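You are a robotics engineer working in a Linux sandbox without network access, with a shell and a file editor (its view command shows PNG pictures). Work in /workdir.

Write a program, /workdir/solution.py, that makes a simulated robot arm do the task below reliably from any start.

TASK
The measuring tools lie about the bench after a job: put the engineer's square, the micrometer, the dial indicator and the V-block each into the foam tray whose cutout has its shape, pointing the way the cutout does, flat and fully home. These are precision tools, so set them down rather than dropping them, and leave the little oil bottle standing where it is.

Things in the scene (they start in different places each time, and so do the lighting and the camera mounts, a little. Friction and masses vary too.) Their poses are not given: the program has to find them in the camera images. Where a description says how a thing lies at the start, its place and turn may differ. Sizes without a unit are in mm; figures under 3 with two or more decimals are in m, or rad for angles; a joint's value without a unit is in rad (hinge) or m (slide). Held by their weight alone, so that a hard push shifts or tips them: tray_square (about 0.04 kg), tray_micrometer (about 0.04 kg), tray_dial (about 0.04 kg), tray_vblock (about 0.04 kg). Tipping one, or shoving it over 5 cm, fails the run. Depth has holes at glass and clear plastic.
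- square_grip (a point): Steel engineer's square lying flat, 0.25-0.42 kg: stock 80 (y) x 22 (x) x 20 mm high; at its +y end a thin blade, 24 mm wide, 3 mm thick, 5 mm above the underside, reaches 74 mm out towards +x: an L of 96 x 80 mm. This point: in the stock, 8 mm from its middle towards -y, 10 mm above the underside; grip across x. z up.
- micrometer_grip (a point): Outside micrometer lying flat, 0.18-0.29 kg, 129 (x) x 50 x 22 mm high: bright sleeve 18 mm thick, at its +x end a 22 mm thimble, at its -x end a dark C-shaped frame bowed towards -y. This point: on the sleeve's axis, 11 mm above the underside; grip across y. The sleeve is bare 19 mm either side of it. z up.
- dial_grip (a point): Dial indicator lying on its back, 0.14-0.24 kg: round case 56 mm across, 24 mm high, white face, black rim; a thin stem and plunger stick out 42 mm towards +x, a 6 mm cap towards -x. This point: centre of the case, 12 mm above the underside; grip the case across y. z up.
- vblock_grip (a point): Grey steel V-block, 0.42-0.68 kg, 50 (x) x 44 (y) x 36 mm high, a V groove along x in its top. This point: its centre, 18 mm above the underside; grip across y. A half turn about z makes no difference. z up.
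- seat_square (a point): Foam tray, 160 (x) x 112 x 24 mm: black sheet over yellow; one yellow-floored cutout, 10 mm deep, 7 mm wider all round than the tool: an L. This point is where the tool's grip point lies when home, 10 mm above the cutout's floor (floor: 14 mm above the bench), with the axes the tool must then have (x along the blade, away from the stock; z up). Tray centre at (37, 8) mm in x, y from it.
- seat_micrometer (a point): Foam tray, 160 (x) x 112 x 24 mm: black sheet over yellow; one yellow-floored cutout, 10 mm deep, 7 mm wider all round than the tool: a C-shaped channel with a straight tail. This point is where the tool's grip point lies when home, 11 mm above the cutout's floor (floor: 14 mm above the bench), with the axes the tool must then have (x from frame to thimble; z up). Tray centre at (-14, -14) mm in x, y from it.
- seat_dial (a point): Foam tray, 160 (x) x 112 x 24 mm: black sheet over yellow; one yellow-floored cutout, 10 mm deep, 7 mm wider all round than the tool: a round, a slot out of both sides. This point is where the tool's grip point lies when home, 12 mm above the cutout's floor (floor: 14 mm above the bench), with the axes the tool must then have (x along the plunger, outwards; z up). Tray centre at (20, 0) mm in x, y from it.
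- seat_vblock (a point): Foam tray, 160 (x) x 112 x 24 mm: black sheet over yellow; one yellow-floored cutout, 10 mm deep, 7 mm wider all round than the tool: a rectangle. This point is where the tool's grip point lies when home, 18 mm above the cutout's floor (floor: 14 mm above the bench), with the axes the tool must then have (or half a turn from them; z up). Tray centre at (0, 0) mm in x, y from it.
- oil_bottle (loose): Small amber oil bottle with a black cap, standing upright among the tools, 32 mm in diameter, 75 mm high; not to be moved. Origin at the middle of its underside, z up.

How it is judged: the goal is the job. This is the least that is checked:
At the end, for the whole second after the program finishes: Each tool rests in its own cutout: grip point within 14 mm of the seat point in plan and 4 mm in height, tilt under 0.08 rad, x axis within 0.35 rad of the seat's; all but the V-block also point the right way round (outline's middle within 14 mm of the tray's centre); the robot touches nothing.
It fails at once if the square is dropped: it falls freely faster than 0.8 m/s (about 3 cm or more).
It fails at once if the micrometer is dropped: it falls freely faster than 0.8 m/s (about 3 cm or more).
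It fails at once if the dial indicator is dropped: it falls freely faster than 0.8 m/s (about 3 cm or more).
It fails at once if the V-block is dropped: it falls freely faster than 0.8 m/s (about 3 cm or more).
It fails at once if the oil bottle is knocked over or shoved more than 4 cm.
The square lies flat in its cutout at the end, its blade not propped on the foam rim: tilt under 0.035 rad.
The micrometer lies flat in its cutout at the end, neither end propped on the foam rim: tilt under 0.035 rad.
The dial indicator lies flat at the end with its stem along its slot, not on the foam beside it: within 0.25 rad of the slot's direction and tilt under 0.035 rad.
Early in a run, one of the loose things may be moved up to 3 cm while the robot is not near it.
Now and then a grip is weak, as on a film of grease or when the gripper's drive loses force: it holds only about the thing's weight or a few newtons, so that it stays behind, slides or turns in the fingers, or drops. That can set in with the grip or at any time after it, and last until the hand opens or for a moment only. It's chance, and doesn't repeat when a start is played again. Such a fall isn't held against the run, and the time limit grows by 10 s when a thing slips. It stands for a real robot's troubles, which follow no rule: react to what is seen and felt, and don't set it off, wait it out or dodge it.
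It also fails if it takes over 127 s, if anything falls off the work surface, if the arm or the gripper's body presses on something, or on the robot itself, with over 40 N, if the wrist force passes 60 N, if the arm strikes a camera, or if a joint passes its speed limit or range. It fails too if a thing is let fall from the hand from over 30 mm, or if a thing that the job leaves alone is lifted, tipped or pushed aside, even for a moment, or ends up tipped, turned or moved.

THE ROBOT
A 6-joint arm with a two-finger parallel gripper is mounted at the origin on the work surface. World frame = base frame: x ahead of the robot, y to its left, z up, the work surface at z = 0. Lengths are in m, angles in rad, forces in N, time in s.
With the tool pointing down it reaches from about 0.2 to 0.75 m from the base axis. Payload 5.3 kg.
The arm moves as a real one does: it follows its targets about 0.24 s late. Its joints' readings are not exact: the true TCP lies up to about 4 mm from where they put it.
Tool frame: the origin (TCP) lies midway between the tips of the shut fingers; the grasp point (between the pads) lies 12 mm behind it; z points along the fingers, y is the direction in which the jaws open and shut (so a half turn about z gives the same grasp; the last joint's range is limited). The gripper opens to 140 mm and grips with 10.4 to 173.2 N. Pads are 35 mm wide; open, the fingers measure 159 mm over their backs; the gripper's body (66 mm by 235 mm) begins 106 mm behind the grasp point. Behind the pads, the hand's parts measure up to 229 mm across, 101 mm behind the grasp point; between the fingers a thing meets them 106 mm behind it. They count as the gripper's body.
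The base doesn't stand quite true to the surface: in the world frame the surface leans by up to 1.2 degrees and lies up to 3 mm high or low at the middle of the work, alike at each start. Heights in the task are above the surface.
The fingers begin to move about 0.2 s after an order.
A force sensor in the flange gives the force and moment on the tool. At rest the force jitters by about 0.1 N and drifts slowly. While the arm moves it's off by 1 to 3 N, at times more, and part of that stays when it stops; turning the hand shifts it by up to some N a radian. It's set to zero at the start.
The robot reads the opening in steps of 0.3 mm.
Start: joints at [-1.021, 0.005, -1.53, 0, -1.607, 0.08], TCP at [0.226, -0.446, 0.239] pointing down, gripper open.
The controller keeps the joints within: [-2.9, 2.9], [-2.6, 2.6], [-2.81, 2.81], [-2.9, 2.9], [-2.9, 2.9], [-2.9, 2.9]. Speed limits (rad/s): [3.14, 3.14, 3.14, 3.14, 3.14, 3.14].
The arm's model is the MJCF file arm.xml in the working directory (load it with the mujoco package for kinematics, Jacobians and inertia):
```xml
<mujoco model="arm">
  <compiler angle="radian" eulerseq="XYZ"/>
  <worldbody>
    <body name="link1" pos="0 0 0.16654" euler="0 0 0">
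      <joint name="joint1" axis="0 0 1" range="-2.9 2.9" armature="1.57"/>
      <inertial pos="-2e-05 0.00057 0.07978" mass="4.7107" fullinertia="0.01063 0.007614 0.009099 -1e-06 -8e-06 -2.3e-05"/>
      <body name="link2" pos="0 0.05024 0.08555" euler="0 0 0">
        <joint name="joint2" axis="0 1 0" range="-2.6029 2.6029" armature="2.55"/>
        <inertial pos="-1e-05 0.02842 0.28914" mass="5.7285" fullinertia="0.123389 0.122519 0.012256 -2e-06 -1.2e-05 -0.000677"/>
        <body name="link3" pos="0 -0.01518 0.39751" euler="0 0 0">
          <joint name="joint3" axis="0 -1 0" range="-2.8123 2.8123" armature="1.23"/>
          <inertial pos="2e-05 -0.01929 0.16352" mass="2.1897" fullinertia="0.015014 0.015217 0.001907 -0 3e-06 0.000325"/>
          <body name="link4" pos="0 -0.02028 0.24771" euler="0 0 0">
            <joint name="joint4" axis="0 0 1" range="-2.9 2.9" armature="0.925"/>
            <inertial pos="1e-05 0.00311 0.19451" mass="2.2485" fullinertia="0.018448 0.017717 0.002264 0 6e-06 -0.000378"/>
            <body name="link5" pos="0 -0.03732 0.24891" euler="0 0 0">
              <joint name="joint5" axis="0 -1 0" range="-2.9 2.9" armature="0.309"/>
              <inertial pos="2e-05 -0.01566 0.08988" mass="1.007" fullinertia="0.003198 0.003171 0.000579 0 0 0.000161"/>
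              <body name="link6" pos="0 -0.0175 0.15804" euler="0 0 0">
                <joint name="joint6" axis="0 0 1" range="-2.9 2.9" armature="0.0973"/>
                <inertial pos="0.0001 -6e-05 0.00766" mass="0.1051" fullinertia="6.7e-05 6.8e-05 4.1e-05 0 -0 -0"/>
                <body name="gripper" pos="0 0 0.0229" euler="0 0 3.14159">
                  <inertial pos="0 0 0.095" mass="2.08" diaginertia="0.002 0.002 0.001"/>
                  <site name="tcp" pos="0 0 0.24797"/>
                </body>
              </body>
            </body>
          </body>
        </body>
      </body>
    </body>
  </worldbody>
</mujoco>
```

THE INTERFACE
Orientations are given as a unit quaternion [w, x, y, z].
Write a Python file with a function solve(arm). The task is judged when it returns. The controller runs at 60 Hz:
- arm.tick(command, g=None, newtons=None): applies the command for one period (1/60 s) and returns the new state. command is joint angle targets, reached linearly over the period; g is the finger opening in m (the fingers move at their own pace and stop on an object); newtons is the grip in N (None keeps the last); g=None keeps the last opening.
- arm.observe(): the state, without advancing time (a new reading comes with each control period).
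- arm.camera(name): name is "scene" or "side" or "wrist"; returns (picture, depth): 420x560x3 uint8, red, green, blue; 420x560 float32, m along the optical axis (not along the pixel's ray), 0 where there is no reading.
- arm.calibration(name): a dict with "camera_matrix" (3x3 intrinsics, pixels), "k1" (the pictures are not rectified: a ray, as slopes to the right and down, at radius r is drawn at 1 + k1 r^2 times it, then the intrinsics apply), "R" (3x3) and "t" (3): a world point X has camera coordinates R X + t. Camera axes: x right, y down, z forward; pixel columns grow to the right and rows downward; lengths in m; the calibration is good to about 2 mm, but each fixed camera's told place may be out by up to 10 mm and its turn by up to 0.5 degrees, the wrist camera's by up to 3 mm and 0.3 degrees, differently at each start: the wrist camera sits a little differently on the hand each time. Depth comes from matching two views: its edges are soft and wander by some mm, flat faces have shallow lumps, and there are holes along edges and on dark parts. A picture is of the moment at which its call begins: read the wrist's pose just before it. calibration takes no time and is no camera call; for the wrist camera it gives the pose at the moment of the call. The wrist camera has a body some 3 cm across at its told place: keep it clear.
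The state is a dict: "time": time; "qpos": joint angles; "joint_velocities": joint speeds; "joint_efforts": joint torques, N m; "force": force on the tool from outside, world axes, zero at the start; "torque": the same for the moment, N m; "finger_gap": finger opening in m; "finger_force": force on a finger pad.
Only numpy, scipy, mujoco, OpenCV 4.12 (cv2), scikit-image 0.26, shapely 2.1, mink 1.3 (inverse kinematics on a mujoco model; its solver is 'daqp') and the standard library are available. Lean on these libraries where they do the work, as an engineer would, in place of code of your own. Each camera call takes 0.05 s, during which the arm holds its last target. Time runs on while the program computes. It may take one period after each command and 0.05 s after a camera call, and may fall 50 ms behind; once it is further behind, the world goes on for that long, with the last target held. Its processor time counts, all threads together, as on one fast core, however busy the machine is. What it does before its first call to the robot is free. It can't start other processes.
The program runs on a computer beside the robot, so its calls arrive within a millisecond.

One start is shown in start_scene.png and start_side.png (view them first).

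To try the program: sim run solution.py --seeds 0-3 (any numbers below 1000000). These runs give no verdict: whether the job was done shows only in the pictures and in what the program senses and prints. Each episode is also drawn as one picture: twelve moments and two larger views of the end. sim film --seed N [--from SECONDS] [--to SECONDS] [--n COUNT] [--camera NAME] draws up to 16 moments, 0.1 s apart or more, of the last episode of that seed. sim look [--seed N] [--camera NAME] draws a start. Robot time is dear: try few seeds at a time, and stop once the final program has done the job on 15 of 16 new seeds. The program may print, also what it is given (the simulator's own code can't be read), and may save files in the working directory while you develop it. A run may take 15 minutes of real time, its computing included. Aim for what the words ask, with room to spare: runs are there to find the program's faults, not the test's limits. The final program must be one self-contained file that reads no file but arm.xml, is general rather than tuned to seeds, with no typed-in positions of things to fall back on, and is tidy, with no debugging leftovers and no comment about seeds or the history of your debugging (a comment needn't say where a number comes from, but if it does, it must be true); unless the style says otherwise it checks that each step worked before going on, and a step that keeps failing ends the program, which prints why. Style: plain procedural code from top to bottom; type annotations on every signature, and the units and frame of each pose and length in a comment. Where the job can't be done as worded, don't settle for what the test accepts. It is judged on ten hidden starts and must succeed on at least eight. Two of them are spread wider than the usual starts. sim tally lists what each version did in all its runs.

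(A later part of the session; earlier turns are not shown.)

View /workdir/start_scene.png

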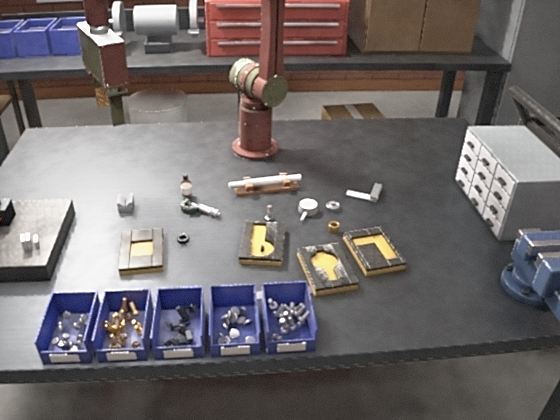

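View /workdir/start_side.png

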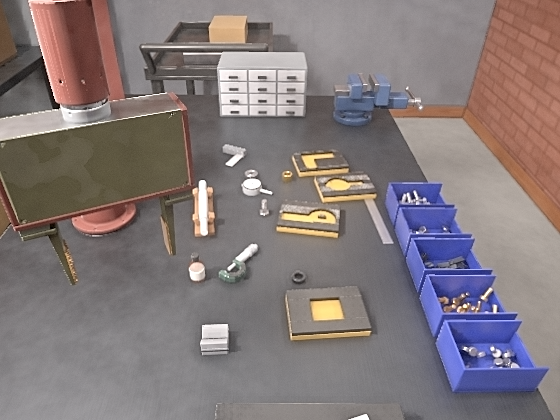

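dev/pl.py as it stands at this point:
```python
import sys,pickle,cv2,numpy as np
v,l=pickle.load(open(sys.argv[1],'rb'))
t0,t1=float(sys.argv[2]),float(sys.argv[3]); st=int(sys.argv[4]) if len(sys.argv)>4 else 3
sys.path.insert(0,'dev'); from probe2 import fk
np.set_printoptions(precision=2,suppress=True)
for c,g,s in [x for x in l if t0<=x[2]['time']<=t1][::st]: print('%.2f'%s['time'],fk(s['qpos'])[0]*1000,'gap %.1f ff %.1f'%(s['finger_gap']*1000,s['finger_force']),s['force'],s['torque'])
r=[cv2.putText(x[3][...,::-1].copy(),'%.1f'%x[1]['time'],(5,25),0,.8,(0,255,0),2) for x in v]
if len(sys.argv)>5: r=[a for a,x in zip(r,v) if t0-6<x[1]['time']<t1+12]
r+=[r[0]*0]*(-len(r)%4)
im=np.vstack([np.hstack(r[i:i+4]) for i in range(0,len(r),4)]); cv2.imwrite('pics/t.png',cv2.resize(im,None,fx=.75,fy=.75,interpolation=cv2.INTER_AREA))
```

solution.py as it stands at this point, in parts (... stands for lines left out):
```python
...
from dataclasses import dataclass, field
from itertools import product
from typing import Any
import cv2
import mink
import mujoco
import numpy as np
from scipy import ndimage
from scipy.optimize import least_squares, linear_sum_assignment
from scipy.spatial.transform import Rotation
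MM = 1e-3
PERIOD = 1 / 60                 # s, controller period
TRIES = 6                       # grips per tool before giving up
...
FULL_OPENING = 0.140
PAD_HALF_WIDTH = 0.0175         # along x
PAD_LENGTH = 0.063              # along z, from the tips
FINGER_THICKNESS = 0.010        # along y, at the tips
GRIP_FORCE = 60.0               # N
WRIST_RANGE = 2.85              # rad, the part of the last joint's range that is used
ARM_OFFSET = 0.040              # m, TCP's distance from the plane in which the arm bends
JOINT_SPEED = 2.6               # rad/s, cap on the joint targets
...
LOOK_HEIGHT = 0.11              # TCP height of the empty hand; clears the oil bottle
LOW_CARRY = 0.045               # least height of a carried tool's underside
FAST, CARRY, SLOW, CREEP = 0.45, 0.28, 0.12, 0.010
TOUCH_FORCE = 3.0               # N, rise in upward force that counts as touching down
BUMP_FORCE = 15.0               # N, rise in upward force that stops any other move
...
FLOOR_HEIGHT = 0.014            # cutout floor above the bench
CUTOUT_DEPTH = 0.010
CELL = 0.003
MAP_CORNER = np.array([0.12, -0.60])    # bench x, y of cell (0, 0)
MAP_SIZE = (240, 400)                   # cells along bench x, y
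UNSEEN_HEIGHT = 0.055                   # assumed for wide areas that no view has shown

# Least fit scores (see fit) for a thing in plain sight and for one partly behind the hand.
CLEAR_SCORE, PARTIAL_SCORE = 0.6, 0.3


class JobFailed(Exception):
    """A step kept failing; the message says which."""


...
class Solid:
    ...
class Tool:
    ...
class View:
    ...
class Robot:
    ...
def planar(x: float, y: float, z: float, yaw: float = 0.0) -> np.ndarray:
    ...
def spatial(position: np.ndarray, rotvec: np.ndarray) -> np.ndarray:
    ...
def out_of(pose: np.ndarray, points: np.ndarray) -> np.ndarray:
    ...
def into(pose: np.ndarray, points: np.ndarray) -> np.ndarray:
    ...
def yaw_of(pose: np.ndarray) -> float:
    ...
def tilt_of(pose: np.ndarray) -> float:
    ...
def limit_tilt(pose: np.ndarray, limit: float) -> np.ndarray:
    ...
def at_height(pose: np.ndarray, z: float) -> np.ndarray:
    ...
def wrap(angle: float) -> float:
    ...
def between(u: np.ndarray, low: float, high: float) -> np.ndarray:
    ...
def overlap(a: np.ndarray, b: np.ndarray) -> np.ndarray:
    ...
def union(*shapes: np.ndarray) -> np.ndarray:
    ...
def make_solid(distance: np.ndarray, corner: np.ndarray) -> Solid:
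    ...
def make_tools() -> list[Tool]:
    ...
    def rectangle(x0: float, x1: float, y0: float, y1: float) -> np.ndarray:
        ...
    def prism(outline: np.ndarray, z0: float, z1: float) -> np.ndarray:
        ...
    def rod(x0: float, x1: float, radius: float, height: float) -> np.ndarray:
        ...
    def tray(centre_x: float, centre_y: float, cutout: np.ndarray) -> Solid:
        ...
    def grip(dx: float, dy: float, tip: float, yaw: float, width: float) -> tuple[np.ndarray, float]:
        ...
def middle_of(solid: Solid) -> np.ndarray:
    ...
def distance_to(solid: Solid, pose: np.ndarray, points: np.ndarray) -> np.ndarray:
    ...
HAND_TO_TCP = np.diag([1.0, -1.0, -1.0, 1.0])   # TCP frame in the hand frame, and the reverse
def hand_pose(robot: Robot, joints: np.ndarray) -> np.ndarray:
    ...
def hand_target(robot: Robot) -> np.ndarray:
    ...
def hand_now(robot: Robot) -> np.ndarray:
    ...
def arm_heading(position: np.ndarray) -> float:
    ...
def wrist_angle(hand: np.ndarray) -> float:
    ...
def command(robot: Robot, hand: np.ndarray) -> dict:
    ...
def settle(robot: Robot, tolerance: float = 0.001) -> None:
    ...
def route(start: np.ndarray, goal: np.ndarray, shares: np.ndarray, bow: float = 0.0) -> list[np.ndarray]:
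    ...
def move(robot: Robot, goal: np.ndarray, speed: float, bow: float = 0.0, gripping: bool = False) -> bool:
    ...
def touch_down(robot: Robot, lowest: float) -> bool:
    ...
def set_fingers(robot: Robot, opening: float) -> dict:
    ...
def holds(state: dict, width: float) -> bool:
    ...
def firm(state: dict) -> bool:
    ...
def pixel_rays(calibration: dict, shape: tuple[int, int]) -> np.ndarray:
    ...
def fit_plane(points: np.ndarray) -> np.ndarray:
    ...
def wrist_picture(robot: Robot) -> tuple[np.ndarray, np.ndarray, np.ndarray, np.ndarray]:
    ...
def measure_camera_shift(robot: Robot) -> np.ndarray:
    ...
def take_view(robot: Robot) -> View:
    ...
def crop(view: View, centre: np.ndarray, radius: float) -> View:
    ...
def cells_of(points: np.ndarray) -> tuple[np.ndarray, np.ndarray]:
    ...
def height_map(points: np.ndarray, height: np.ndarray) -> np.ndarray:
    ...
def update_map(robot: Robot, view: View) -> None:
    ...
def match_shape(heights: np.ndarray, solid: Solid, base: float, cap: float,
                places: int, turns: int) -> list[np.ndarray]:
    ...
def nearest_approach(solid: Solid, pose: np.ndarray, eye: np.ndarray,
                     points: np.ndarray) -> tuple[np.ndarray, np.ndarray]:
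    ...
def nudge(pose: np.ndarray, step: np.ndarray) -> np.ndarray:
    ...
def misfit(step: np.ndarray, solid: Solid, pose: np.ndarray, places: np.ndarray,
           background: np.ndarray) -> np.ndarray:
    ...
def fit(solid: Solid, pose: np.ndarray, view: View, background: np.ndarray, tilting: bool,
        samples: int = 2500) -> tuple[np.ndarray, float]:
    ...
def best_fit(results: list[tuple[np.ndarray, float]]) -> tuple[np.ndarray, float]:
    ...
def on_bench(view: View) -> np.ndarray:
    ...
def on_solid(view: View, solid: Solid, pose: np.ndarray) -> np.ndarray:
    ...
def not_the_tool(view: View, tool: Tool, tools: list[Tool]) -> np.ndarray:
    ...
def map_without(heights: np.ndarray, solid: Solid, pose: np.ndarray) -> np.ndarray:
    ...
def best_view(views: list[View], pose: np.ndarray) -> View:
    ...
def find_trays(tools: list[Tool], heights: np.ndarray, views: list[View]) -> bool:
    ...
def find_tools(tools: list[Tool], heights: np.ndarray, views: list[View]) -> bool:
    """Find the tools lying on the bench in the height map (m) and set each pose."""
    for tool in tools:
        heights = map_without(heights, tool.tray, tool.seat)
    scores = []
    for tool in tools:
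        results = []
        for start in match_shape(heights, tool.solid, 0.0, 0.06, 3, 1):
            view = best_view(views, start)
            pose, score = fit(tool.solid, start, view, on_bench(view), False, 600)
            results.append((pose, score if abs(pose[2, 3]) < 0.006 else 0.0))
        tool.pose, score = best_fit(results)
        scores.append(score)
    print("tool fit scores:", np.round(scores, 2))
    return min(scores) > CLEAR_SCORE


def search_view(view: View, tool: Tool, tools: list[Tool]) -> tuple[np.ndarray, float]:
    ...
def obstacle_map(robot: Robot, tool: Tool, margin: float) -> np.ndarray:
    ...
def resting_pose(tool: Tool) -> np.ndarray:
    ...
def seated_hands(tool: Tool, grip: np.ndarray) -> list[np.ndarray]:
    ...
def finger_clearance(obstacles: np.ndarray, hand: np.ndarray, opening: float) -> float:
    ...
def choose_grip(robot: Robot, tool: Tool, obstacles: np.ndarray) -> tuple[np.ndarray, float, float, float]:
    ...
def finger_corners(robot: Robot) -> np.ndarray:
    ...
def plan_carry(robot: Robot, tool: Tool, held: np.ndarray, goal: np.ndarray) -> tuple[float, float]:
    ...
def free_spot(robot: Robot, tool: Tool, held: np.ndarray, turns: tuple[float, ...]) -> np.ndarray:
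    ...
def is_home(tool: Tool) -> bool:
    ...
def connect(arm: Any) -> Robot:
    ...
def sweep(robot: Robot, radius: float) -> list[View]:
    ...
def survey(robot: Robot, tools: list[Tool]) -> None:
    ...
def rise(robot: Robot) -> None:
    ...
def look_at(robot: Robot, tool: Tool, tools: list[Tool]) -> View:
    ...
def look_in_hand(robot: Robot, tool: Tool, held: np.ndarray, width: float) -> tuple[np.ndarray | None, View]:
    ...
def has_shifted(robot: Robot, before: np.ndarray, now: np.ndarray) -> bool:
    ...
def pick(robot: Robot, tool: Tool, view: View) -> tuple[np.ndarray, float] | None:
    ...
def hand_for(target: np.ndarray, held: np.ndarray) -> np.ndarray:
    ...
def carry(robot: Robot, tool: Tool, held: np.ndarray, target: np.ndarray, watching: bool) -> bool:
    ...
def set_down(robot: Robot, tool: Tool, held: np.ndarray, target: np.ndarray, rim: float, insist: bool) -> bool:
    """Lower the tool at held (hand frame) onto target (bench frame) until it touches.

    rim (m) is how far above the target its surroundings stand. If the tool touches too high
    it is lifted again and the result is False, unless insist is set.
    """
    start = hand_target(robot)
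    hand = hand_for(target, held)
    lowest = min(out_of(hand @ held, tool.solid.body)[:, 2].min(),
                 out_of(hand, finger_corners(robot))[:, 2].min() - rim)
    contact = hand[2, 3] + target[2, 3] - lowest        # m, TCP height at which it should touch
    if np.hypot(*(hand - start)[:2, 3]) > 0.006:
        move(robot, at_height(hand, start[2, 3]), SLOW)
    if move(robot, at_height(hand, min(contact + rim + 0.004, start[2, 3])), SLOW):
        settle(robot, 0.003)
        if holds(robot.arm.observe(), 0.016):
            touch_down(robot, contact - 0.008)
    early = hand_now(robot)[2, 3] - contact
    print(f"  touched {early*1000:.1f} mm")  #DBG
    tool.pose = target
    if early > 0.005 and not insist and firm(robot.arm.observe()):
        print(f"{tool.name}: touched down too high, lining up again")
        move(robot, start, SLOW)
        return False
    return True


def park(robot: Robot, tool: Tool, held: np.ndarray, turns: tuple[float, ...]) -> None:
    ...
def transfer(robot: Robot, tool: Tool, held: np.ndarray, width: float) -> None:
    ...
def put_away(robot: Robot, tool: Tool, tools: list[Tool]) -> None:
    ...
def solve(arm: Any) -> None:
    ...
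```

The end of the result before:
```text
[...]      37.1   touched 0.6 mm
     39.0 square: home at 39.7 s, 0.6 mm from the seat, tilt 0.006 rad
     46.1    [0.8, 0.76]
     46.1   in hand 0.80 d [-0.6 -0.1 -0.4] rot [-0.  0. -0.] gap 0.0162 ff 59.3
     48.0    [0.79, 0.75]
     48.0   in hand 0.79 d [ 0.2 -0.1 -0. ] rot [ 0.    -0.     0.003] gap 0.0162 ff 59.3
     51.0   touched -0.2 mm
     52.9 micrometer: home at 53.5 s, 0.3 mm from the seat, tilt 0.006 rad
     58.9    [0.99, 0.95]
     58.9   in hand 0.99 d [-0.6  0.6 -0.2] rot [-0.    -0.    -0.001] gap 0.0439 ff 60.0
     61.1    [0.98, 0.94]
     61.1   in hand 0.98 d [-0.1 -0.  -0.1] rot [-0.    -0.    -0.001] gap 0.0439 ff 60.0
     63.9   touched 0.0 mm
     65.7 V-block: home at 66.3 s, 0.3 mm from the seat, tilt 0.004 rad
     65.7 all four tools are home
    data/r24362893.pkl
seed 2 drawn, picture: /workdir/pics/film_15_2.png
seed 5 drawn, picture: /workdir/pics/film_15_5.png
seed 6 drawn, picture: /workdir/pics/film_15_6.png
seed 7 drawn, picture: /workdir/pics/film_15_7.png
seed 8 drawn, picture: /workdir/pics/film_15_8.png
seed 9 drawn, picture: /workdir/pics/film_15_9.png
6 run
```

```bash
cd /workdir; python - <<'E'
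exec(open('dev/ed.py').read())
rep("touch_down(robot, contact - 0.008)","touch_down(robot, contact - 0.004)")
rep("return min(scores) > CLEAR_SCORE","return min(scores) > SURVEY_SCORE")
rep("""# Least fit scores (see fit) for a thing in plain sight and for one partly behind the hand.
CLEAR_SCORE, PARTIAL_SCORE = 0.6, 0.3""","""# Least fit scores (see fit) for a thing in plain sight, a small one far off, one behind the hand.
CLEAR_SCORE, SURVEY_SCORE, PARTIAL_SCORE = 0.6, 0.5, 0.3""")
save()
r=open('dev/rec.py').read()
open('dev/faultA.py','w').write(r+'''
done=set(); orig=S.set_down
off={'square':(0.0,0.0,0.35),'micrometer':(0.0,0.016,0.1),'dial indicator':(0.0,0.0,0.7),'V-block':(0.006,0.022,0.4)}
def set_down(robot,tool,held,target,rim,insist):
    if rim and tool.name not in done:
        done.add(tool.name); x,y,a=off[tool.name]; S.print('FAULT misplace')
        orig(robot,tool,held,target@S.planar(x,y,0,a),rim,True); tool.pose=target; return True
    return orig(robot,tool,held,target,rim,insist)
S.set_down=set_down
''')
open('dev/faultB.py','w').write(r+'''
done=set(); oc=S.carry; osh=S.seated_hands; op=S.pick
def carry(robot,tool,held,target,watching):
    if tool.name not in done and tool.name in ('V-block','dial indicator'):
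        done.add(tool.name); t=target@S.planar(-.035 if tool.name=='V-block' else -.01,.05,0,.2); oc(robot,tool,held,t,False)
        S.move(robot,S.at_height(S.hand_target(robot),.0385),.1); S.settle(robot); S.print('FAULT let go'); S.set_fingers(robot,.07); S.move(robot,S.at_height(S.hand_target(robot),.08),.1); S.set_fingers(robot,0); return False
    return oc(robot,tool,held,target,watching)
def sh(tool,grip):
    return [] if tool.name=='square' and 'sq' not in done else osh(tool,grip)
opk=S.park
def park(robot,tool,held,turns):
    if tool.name=='square': done.add('sq')
    opk(robot,tool,held,turns)
S.carry=carry; S.seated_hands=sh; S.park=park
''')
open('dev/faultC.py','w').write(r+'''
done=set(); op=S.pick; oc=S.carry
def pick(robot,tool,view):
    g=tool.grips
    if tool.name not in done:
        if tool.name=='micrometer': tool.grips=[(S.planar(.052,0,.004),.022)]
        if tool.name=='square': tool.grips=[(S.planar(0,-.041,.013,np.pi/2),.022)]
    r=op(robot,tool,view); tool.grips=g; return r
def carry(robot,tool,held,target,watching):
    if tool.name not in done and tool.name in ('micrometer','square'):
        done.add(tool.name); S.move(robot,S.at_height(S.hand_target(robot),.06),.1); S.print('FAULT light grip')
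        for i in range(50): robot.arm.tick(robot.kinematics.q,0.0,10.4)
        return False
    return oc(robot,tool,held,target,watching)
S.pick=pick; S.carry=carry
''')
E
(sim run dev/faultA.py --seeds 6 >/tmp/A; sim run dev/faultB.py --seeds 9 >/tmp/B; sim run dev/faultC.py --seeds 8 >/tmp/C); cat /tmp/A /tmp/B /tmp/C | grep -v "    \["
```

```text
seed 6: ran (123.58 s, 16.12 s of it while the program computed)
  peaks (forces smoothed over 0.04 s; joint_speed as a share of its limit): {'wrist_N': 6.92, 'joint_speed': 0.7}
  printed:
      5.0 tray fit scores: [0.82 0.84 0.77 0.81]
      5.0 tool fit scores: [1.   0.79 0.98 0.74]
     10.2   look 1.04 [ 0.3186  0.3892 -0.0015] yaw 1.954 tilt 0.007
     10.2   grip room 58.3 open 0.062 wrist -0.99
     15.4   in hand 0.98 d [-0.2  0.1 -0.4] rot [ 0.     0.    -0.007] gap 0.0439 ff 60.0
     15.4   carry 0.060 bow 0.0
     19.1   in hand 0.98 d [ 0.1  0.  -5.7] rot [-0.    -0.     0.006] gap 0.0439 ff 60.0
     19.1   seat 0.49 [ 0.  -1.8 -1.4] 0.015
     19.1 FAULT misplace
     21.4   touched 10.0 mm
     23.5   look 1.05 [ 0.6619 -0.1378  0.0225] yaw 0.313 tilt 0.008
     23.5   grip room 1000.0 open 0.062 wrist -0.46
     27.6   in hand 0.98 d [-0.1  0.2 -0.3] rot [-0.     0.    -0.001] gap 0.0439 ff 60.0
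     27.6   carry 0.057 bow 0.0
     28.9   in hand 0.98 d [-0.1  0.   0. ] rot [ 0.    -0.     0.002] gap 0.0439 ff 60.0
     28.9   seat 0.48 [-0.2 -0.  -0.1] -0.000
     31.8   touched 0.1 mm
     33.6   look 1.04 [ 0.6537 -0.1594  0.0125] yaw -0.093 tilt 0.002
     33.6 V-block: home at 34.2 s, 0.6 mm from the seat, tilt 0.002 rad
     35.5   look 0.95 [ 0.5984 -0.0241 -0.001 ] yaw 1.092 tilt 0.003
     35.5   grip room 39.8 open 0.040 wrist 0.51
     39.6   in hand 0.62 d [ 0.4  0.6 -0.3] rot [-0.    -0.    -0.001] gap 0.0216 ff 60.0
     39.6   carry 0.059 bow 0.0
     42.3   in hand 0.61 d [-0.  -0.2 -0. ] rot [-0.    -0.    -0.002] gap 0.0216 ff 60.0
     42.3   seat 0.58 [ 0.  -0.7 -0.9] -0.013
     42.3 FAULT misplace
     44.4   touched 10.3 mm
     46.5   look 0.90 [0.4889 0.1427 0.0232] yaw 0.311 tilt 0.059
     46.5   grip room 72.7 open 0.040 wrist 1.63
     52.0   in hand 0.61 d [ 0.5  0.5 -0.4] rot [-0.    -0.    -0.004] gap 0.0216 ff 60.0
     52.2   in hand 0.61 d [-0.  -0.2  0. ] rot [0. 0. 0.] gap 0.0216 ff 60.0
     52.2   seat 0.68 [-0.4 -0.2 -0.3] -0.001
     55.4   touched 0.6 mm
     57.2   look 0.95 [0.4889 0.1419 0.0131] yaw -0.030 tilt 0.004
     57.2 square: home at 57.9 s, 0.4 mm from the seat, tilt 0.004 rad
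     59.0   look 1.04 [ 0.4009  0.1818 -0.0016] yaw 1.228 tilt 0.010
     59.0   grip room 12.1 open 0.036 wrist 2.43
     63.8   in hand 0.82 d [ 0.8  0.4 -0.4] rot [0.    0.    0.003] gap 0.0165 ff 59.5
     63.8   carry 0.060 bow 0.0
     66.5   in hand 0.80 d [-0.  0. -0.] rot [0. 0. 0.] gap 0.0165 ff 59.5
     66.5   seat 0.53 [ 0.5 -0.7 -0.9] 0.004
     66.5 FAULT misplace
     69.0   touched 9.6 mm
     70.9   look 1.01 [0.4891 0.3353 0.0215] yaw -3.044 tilt 0.095
     70.9   grip room 59.7 open 0.036 wrist 0.57
     76.3   in hand 0.82 d [-0.   0.2 -0.2] rot [ 0.     0.    -0.002] gap 0.0165 ff 59.5
     76.3   carry 0.055 bow 0.0
     77.6   in hand 0.82 d [0.2 0.1 0.1] rot [ 0.     0.    -0.003] gap 0.0165 ff 59.5
     77.6   seat 0.50 [-1.9 -1.5 -0.2] 0.001
     80.5   touched -0.2 mm
     82.4   look 1.05 [0.4873 0.3505 0.012 ] yaw -3.140 tilt 0.019
     82.4 micrometer: home at 83.1 s, 0.3 mm from the seat, tilt 0.019 rad
     85.4   look 0.95 [ 3.880e-01 -3.399e-01 -1.000e-04] yaw -0.169 tilt 0.006
     85.4   grip room 49.9 open 0.074 wrist -0.47
     89.4   in hand 0.89 d [-0.5 -0.5 -0.4] rot [-0.    -0.    -0.002] gap 0.0550 ff 60.0
     89.4   carry 0.056 bow 0.0
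     91.6   in hand 0.89 d [-0.   0.5 -0.1] rot [-0.    -0.    -0.009] gap 0.0550 ff 60.0
     91.6   seat 0.54 [-1.7 -1.3 -1.6] 0.008
     91.6 FAULT misplace
     94.6   touched 4.7 mm
     97.0   look 0.81 [ 0.5613 -0.388   0.0156] yaw -3.011 tilt 0.084
     97.0   grip room 5.5 open 0.074 wrist -0.68
    102.4   in hand 0.77 d [-0.4  0.7 -0.1] rot [ 0.    -0.     0.098] gap 0.0550 ff 55.1
    102.7   in hand 0.77 d [ 0.2 -0.3 -0. ] rot [-0.     0.    -0.006] gap 0.0550 ff 55.1
    102.7   seat 0.55 [-0.6  0.2 -0.1] -0.002
    107.4   touched 3.4 mm
    109.3   look 0.95 [ 0.5588 -0.3886  0.0155] yaw -2.290 tilt 0.071
    109.3   grip room 1000.0 open 0.074 wrist 1.74
    115.0   in hand 0.89 d [ 0.1  0.3 -0.3] rot [-0.    -0.    -0.004] gap 0.0550 ff 60.0
    115.2   in hand 0.89 d [-0.2  0.1 -0. ] rot [0.    0.    0.006] gap 0.0550 ff 60.0
    115.2   seat 0.40 [ 0.2  0.6 -0.2] 0.004
    119.7   touched 1.0 mm
    121.4   look 0.93 [ 0.5621 -0.389   0.0136] yaw 0.187 tilt 0.009
    121.4 dial indicator: home at 122.1 s, 1.1 mm from the seat, tilt 0.009 rad
    121.4 all four tools are home
    data/r24511668.pkl
seed 6 drawn, picture: /workdir/pics/film_16_6.png
1 run
seed 9: ran (132.68 s, 14.68 s of it while the program computed)
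  peaks (forces smoothed over 0.04 s; joint_speed as a share of its limit): {'wrist_N': 36.2, 'joint_speed': 0.76}
  printed:
      5.0 tray fit scores: [0.8  0.84 0.83 0.83]
      5.0 tool fit scores: [1.1  0.81 0.88 1.1 ]
     10.9   look 0.93 [ 3.535e-01  2.744e-01 -2.000e-04] yaw -1.416 tilt 0.009
     10.9   grip room 26.1 open 0.074 wrist 2.17
     15.0   in hand 0.92 d [ 0.1  0.1 -0.2] rot [ 0.    -0.    -0.007] gap 0.0556 ff 5.0
     15.0 dial indicator: the grip is giving way, putting it back
     16.6   touched 0.1 mm
     18.4   look 0.94 [ 3.542e-01  2.758e-01 -2.000e-04] yaw -1.416 tilt 0.009
     18.4   grip room 25.4 open 0.074 wrist 2.17
     23.0   in hand 0.90 d [-0.1  0.3 -0.2] rot [ 0.     0.    -0.006] gap 0.0550 ff 60.0
     23.0   carry 0.072 bow 0.0
     27.5 FAULT let go
     29.3 dial indicator: slipped out of the fingers
     31.1   look 0.91 [ 0.6187 -0.3008  0.0225] yaw 0.238 tilt 0.004
     31.1   grip room 1000.0 open 0.074 wrist -0.63
     35.1   in hand 0.90 d [-0.3  0.1 -0.1] rot [-0.    -0.    -0.001] gap 0.0550 ff 60.0
     35.1   carry 0.056 bow 0.0
     36.3   in hand 0.90 d [-0.1  0.4 -0. ] rot [-0.    -0.    -0.009] gap 0.0550 ff 60.0
     36.3   seat 0.54 [-0.4 -0.2 -0.2] 0.006
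     39.1   touched 0.7 mm
     40.9   look 0.95 [ 0.6299 -0.3513  0.0125] yaw 0.036 tilt 0.007
     40.9 dial indicator: home at 41.5 s, 0.9 mm from the seat, tilt 0.007 rad
     42.9   look 0.96 [ 0.4484 -0.3275 -0.0009] yaw 2.319 tilt 0.005
     42.9   grip room 40.9 open 0.040 wrist -1.31
     47.0   in hand 0.61 d [-0.6  0.1 -0.3] rot [ 0.     0.    -0.011] gap 0.0216 ff 60.0
     47.0 square: the wrist cannot turn far enough, regripping on the bench
     47.0   carry 0.056 bow 0.0
     50.3   touched -0.8 mm
     52.2   look 0.95 [ 0.4489 -0.3476 -0.0009] yaw 3.112 tilt 0.006
     52.2   grip room 78.4 open 0.040 wrist -2.14
     56.2   in hand 0.61 d [-0.   0.5 -0.3] rot [ 0.    -0.    -0.005] gap 0.0216 ff 60.0
     56.2   carry 0.104 bow 0.0
     61.2   in hand 0.60 d [-0.  -0.3 -0. ] rot [ 0.    -0.    -0.001] gap 0.0216 ff 60.0
     61.2   seat 0.69 [-1.6 -2.6 -1.3] -0.004
     64.4   touched 0.7 mm
     66.2   look 0.96 [0.4234 0.378  0.013 ] yaw 0.125 tilt 0.007
     66.2 square: home at 66.8 s, 0.3 mm from the seat, tilt 0.007 rad
     69.1   look 1.03 [ 0.4861  0.103  -0.0017] yaw -2.747 tilt 0.015
     69.1   grip room 19.7 open 0.036 wrist -0.10
     73.5   in hand 0.80 d [-0.3  0.3 -0.2] rot [-0.    -0.    -0.003] gap 0.0165 ff 59.6
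     73.5   carry 0.055 bow 0.0
     75.5   in hand 0.79 d [-0.1 -0.1 -0.1] rot [0.    0.    0.004] gap 0.0165 ff 59.6
     75.5   seat 0.51 [-1.  -0.9 -1.4] 0.014
     78.5   touched -0.5 mm
     80.4   look 1.04 [0.5407 0.2113 0.0119] yaw -2.896 tilt 0.015
     80.4 micrometer: home at 81.0 s, 0.2 mm from the seat, tilt 0.015 rad
     82.7   look 1.04 [ 0.4796 -0.0547 -0.0014] yaw 3.119 tilt 0.006
     82.7   grip room 23.9 open 0.062 wrist -0.01
     87.2   in hand 0.98 d [-0.8 -0.1 -0.2] rot [ 0.     0.    -0.001] gap 0.0439 ff 60.0
     87.2   carry 0.057 bow 0.0
     90.0 FAULT let go
     91.9 V-block: slipped out of the fingers
     93.7   look 0.87 [ 0.7115 -0.1994  0.0198] yaw -2.877 tilt 1.576
     95.2   look 0.84 [ 0.7122 -0.2004  0.0198] yaw -2.877 tilt 1.582
     95.2   grip room 7.3 open 0.062 wrist -0.48
     98.7 V-block: no firm grip
     99.7 V-block: no firm grip
    102.3   look 0.83 [ 0.7167 -0.2183  0.0196] yaw -2.894 tilt 1.565
    102.3   grip room 7.3 open 0.062 wrist -0.48
    105.8 V-block: no firm grip
    106.8 V-block: no firm grip
    109.4   look 0.82 [ 0.7206 -0.236   0.0196] yaw -2.914 tilt 1.570
    109.4   grip room 7.7 open 0.062 wrist -0.48
    112.9 V-block: no firm grip
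    113.9 V-block: no firm grip
    116.5   look 0.82 [ 0.7243 -0.2534  0.0197] yaw -2.928 tilt 1.575
    116.5   grip room 8.1 open 0.062 wrist -0.49
    120.0 V-block: no firm grip
    121.0 V-block: no firm grip
    123.7   look 0.82 [ 0.7283 -0.2714  0.0195] yaw -2.939 tilt 1.569
    123.7   grip room 37.5 open 0.062 wrist -0.50
    127.2 V-block: no firm grip
    128.1 V-block: no firm grip
    130.8   look 0.83 [ 0.7315 -0.2895  0.0196] yaw -2.973 tilt 1.571
    130.8 stopped: the V-block is still not home after 6 grips
    data/r24633983.pkl
seed 9 drawn, picture: /workdir/pics/film_17_9.png
1 run
seed 8: ran (96.09 s, 13.16 s of it while the program computed)
  peaks (forces smoothed over 0.04 s; joint_speed as a share of its limit): {'wrist_N': 9.79, 'joint_speed': 0.74}
  printed:
      5.0 tray fit scores: [0.85 0.83 0.83 0.82]
      5.0 tool fit scores: [0.97 0.68 0.96 0.72]
     10.8   look 1.04 [ 0.2903  0.3641 -0.0008] yaw 1.648 tilt 0.016
     10.8   grip room 71.6 open 0.040 wrist 2.54
     15.0   in hand 0.84 d [-0.2 -0.2 -2.8] rot [-0.009  0.069  0.001] gap 0.0204 ff 60.0
     15.8 FAULT light grip
     16.7   in hand 1.04 d [-10.8  -0.8 -15.5] rot [-0.046  0.465 -0.   ] gap 0.0213 ff 10.4
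     16.7 micrometer: cannot be seated with this grip, setting it down
     16.7   carry 0.106 bow 0.0
     19.2   touched 87.6 mm
     21.4   look 0.99 [ 0.2716  0.4583 -0.0005] yaw 1.974 tilt 0.013
     23.0   look 1.04 [ 0.2712  0.4586 -0.0008] yaw 1.975 tilt 0.016
     23.0   grip room 1000.0 open 0.036 wrist 2.28
     27.1   in hand 0.80 d [ 1.  -0.2 -0.6] rot [0.    0.    0.006] gap 0.0162 ff 59.1
     27.1   carry 0.055 bow 0.05
     31.0   in hand 0.80 d [-0.2  0.1 -0.1] rot [-0.    -0.    -0.002] gap 0.0162 ff 59.1
     31.0   seat 0.53 [ 0.2  1.3 -1.1] -0.005
     34.0   touched -0.3 mm
     35.9   look 1.04 [ 0.6571 -0.1315  0.0124] yaw 3.024 tilt 0.011
     35.9 micrometer: home at 36.5 s, 0.4 mm from the seat, tilt 0.011 rad
     38.3   look 0.96 [ 4.752e-01 -1.054e-01 -4.000e-04] yaw 0.060 tilt 0.004
     38.3   grip room 1.6 open 0.040 wrist 1.29
     45.4   in hand 0.20 d [ 2.6  0.3 -3.4] rot [-0.011 -0.119  0.008] gap 0.0200 ff 60.0
     46.4 FAULT light grip
     47.3   in hand 0.28 d [ 17.   -2.2 -11.7] rot [ 0.038 -0.618 -0.043] gap 0.0216 ff 10.4
     47.3 square: cannot be seated with this grip, setting it down
     47.3   carry 0.102 bow 0.0
     51.4   touched -3.7 mm
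     53.8   look 0.97 [ 4.921e-01 -1.237e-01 -4.000e-04] yaw 0.537 tilt 0.005
     53.8   grip room 20.8 open 0.040 wrist 0.87
     58.5   in hand 0.60 d [-0.4 -0.  -0.3] rot [-0.     0.    -0.011] gap 0.0216 ff 60.0
     58.5   carry 0.056 bow 0.0
     60.8   in hand 0.60 d [0.3 0.  0. ] rot [ 0.    -0.     0.006] gap 0.0216 ff 60.0
     60.8   seat 0.55 [-1.1  0.5 -0.8] -0.005
     63.6   touched 0.7 mm
     65.5   look 0.96 [0.5567 0.0933 0.0134] yaw 0.077 tilt 0.004
     65.5 square: home at 66.1 s, 0.7 mm from the seat, tilt 0.004 rad
     67.4   look 0.93 [ 5.332e-01  2.370e-01 -3.000e-04] yaw -0.641 tilt 0.005
     67.4   grip room 34.0 open 0.074 wrist 1.13
     71.4   in hand 0.89 d [ 0.3  0.2 -0.2] rot [ 0.    -0.    -0.003] gap 0.0550 ff 60.0
     71.4   carry 0.062 bow 0.0
     75.2   in hand 0.88 d [-0.1 -0.  -0. ] rot [ 0.    -0.    -0.003] gap 0.0550 ff 60.0
     75.2   seat 0.54 [-0.1  0.9 -1. ] -0.005
     78.1   touched 0.8 mm
     79.8   look 0.93 [ 0.4823 -0.4325  0.0133] yaw -0.058 tilt 0.006
     79.8 dial indicator: home at 80.5 s, 0.3 mm from the seat, tilt 0.006 rad
     81.6   look 1.03 [ 0.4695 -0.2967 -0.0011] yaw 0.273 tilt 0.004
     81.6   grip room 30.0 open 0.062 wrist -0.76
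     85.6   in hand 0.98 d [-0.2  0.1 -0.2] rot [ 0.    -0.     0.007] gap 0.0439 ff 59.9
     85.6   carry 0.062 bow 0.0
     89.4   in hand 0.96 d [-0.1 -0.  -0.1] rot [ 0.    -0.     0.002] gap 0.0439 ff 59.9
     89.4   seat 0.48 [-0.9  0.8 -1.3] 0.002
     92.3   touched 0.2 mm
     94.0   look 1.04 [0.5891 0.3795 0.0128] yaw -0.140 tilt 0.006
     94.0 V-block: home at 94.7 s, 0.3 mm from the seat, tilt 0.006 rad
     94.0 all four tools are home
    data/r24727651.pkl
seed 8 drawn, picture: /workdir/pics/film_18_8.png
1 run
```

```bash
cd /workdir; python dev/pl.py data/r24727651.pkl 15.5 20 6 1; cp pics/t.png pics/t0.png; python dev/pl.py data/r24511668.pkl 97 97 6 1; cp pics/t.png pics/t1.png;  python dev/pl.py data/r24633983.pkl 92 92 6 1
```

View /workdir/pics/t1.png

View /workdir/pics/t.png

```text
15.50 [285.77 415.75  38.68] gap 20.4 ff 60.0 [-1.14  1.77 -3.21] [0.12 0.02 0.03]
15.60 [285.71 415.69  42.4 ] gap 20.4 ff 60.0 [-1.03  1.67 -3.88] [0.13 0.03 0.02]
15.70 [285.74 415.82  48.89] gap 20.4 ff 60.0 [-0.47  1.08 -3.18] [0.13 0.02 0.02]
15.80 [285.83 416.04  56.48] gap 20.4 ff 60.0 [-0.73  1.13 -2.42] [0.13 0.03 0.03]
15.90 [285.88 416.18  62.78] gap 21.3 ff 10.4 [-0.35  0.82 -1.05] [-0.08 -0.02  0.02]
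16.00 [285.94 416.12  66.39] gap 21.3 ff 10.4 [-0.79  1.77 -1.83] [-0.04 -0.02  0.02]
16.10 [286.06 415.67  67.96] gap 21.3 ff 10.4 [-1.19  1.51 -2.09] [-0.07 -0.01  0.02]
16.20 [286.17 415.37  68.58] gap 21.3 ff 10.4 [-1.    1.2  -2.31] [-0.07 -0.02  0.03]
16.30 [286.55 415.09  68.91] gap 21.3 ff 10.4 [-1.69  1.36 -1.97] [-0.01  0.05  0.01]
16.40 [286.86 414.93  69.1 ] gap 21.3 ff 10.4 [-1.53  1.3  -1.94] [-0.02  0.05  0.01]
16.50 [286.89 414.89  69.17] gap 21.3 ff 10.4 [-1.48  1.54 -1.94] [-0.02  0.05  0.01]
16.60 [286.91 414.88  69.21] gap 21.3 ff 10.4 [-1.56  1.52 -1.95] [-0.03  0.05  0.02]
16.70 [286.91 414.89  69.24] gap 21.3 ff 10.4 [-1.32  1.43 -2.  ] [-0.04  0.04  0.01]
17.47 [286.95 414.92  69.3 ] gap 21.3 ff 10.4 [-1.47  1.36 -2.09] [-0.05  0.04  0.02]
17.57 [286.95 414.92  69.37] gap 21.3 ff 10.4 [-1.18  1.97 -2.86] [ 0.04 -0.02  0.03]
17.67 [286.81 414.71  71.64] gap 21.3 ff 10.4 [-1.48  1.71 -2.81] [-0.03  0.01  0.03]
17.77 [286.8  414.76  77.28] gap 21.3 ff 10.4 [-0.93  2.29 -3.36] [-0.01  0.    0.03]
17.87 [286.86 414.92  86.19] gap 21.3 ff 10.4 [-1.86  2.42 -3.23] [-0.    0.    0.02]
17.97 [287.24 414.94  96.41] gap 21.6 ff 10.4 [-0.6   0.96 -2.02] [0.01 0.   0.02]
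18.07 [287.46 414.92 105.12] gap 21.6 ff 10.4 [-0.6   2.14 -1.78] [0.03 0.01 0.03]
18.17 [287.48 414.77 110.55] gap 21.6 ff 10.4 [-0.78  1.5  -1.6 ] [ 0.04 -0.    0.03]
18.27 [288.17 413.96 113.68] gap 21.6 ff 10.4 [-1.1   1.43 -4.19] [0.02 0.09 0.03]
18.37 [289.71 413.88 117.85] gap 21.3 ff 10.4 [-0.77  0.68 -1.44] [ 0.01 -0.03  0.03]
18.47 [289.61 414.44 118.74] gap 21.3 ff 10.4 [-1.42  0.15 -2.53] [0.14 0.05 0.03]
18.57 [289.37 415.19 118.8 ] gap 21.3 ff 10.4 [-0.47  0.85 -2.12] [0.34 0.08 0.02]
18.67 [289.38 416.28 118.71] gap 21.3 ff 10.4 [-0.38  1.64 -2.62] [0.59 0.12 0.03]
18.77 [289.36 417.46 118.51] gap 21.3 ff 10.4 [-0.96  1.63 -2.19] [0.86 0.15 0.02]
18.87 [289.2  418.5  118.29] gap 21.3 ff 10.4 [-1.43  2.67 -1.97] [1.09 0.2  0.03]
18.97 [288.89 419.19 118.17] gap 21.3 ff 10.4 [-0.98  2.64 -1.63] [1.18 0.2  0.02]
19.07 [288.19 419.5  117.17] gap 21.3 ff 10.4 [-1.54  2.22 -1.27] [1.21 0.22 0.03]
19.17 [287.51 419.53 114.28] gap 21.3 ff 10.4 [-1.3   2.62 -0.92] [1.2  0.17 0.04]
19.27 [287.01 419.07 111.06] gap 20.7 ff 60.1 [-0.93  4.79  9.68] [ 0.46 -0.16  0.12]
19.37 [287.19 419.07 109.57] gap 20.4 ff 60.0 [-1.27  2.42  1.99] [0.66 0.09 0.03]
19.47 [287.19 419.08 109.56] gap 21.6 ff 0.0 [-1.31  3.15  1.37] [0.98 0.17 0.02]
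19.57 [287.2  419.07 109.56] gap 30.5 ff 0.0 [-1.34  2.52  0.86] [0.91 0.14 0.03]
19.67 [287.19 419.07 109.55] gap 31.8 ff 0.0 [-1.23  2.5   1.29] [0.91 0.14 0.03]
19.77 [287.13 418.92 109.6 ] gap 32.1 ff 0.0 [-1.28  2.91  0.84] [0.97 0.13 0.04]
19.87 [286.95 418.52 110.9 ] gap 32.1 ff 0.0 [-1.48  2.53  0.44] [0.91 0.16 0.03]
19.97 [287.09 418.92 113.2 ] gap 32.1 ff 0.0 [-1.65  2.21  0.41] [0.89 0.15 0.04]
```

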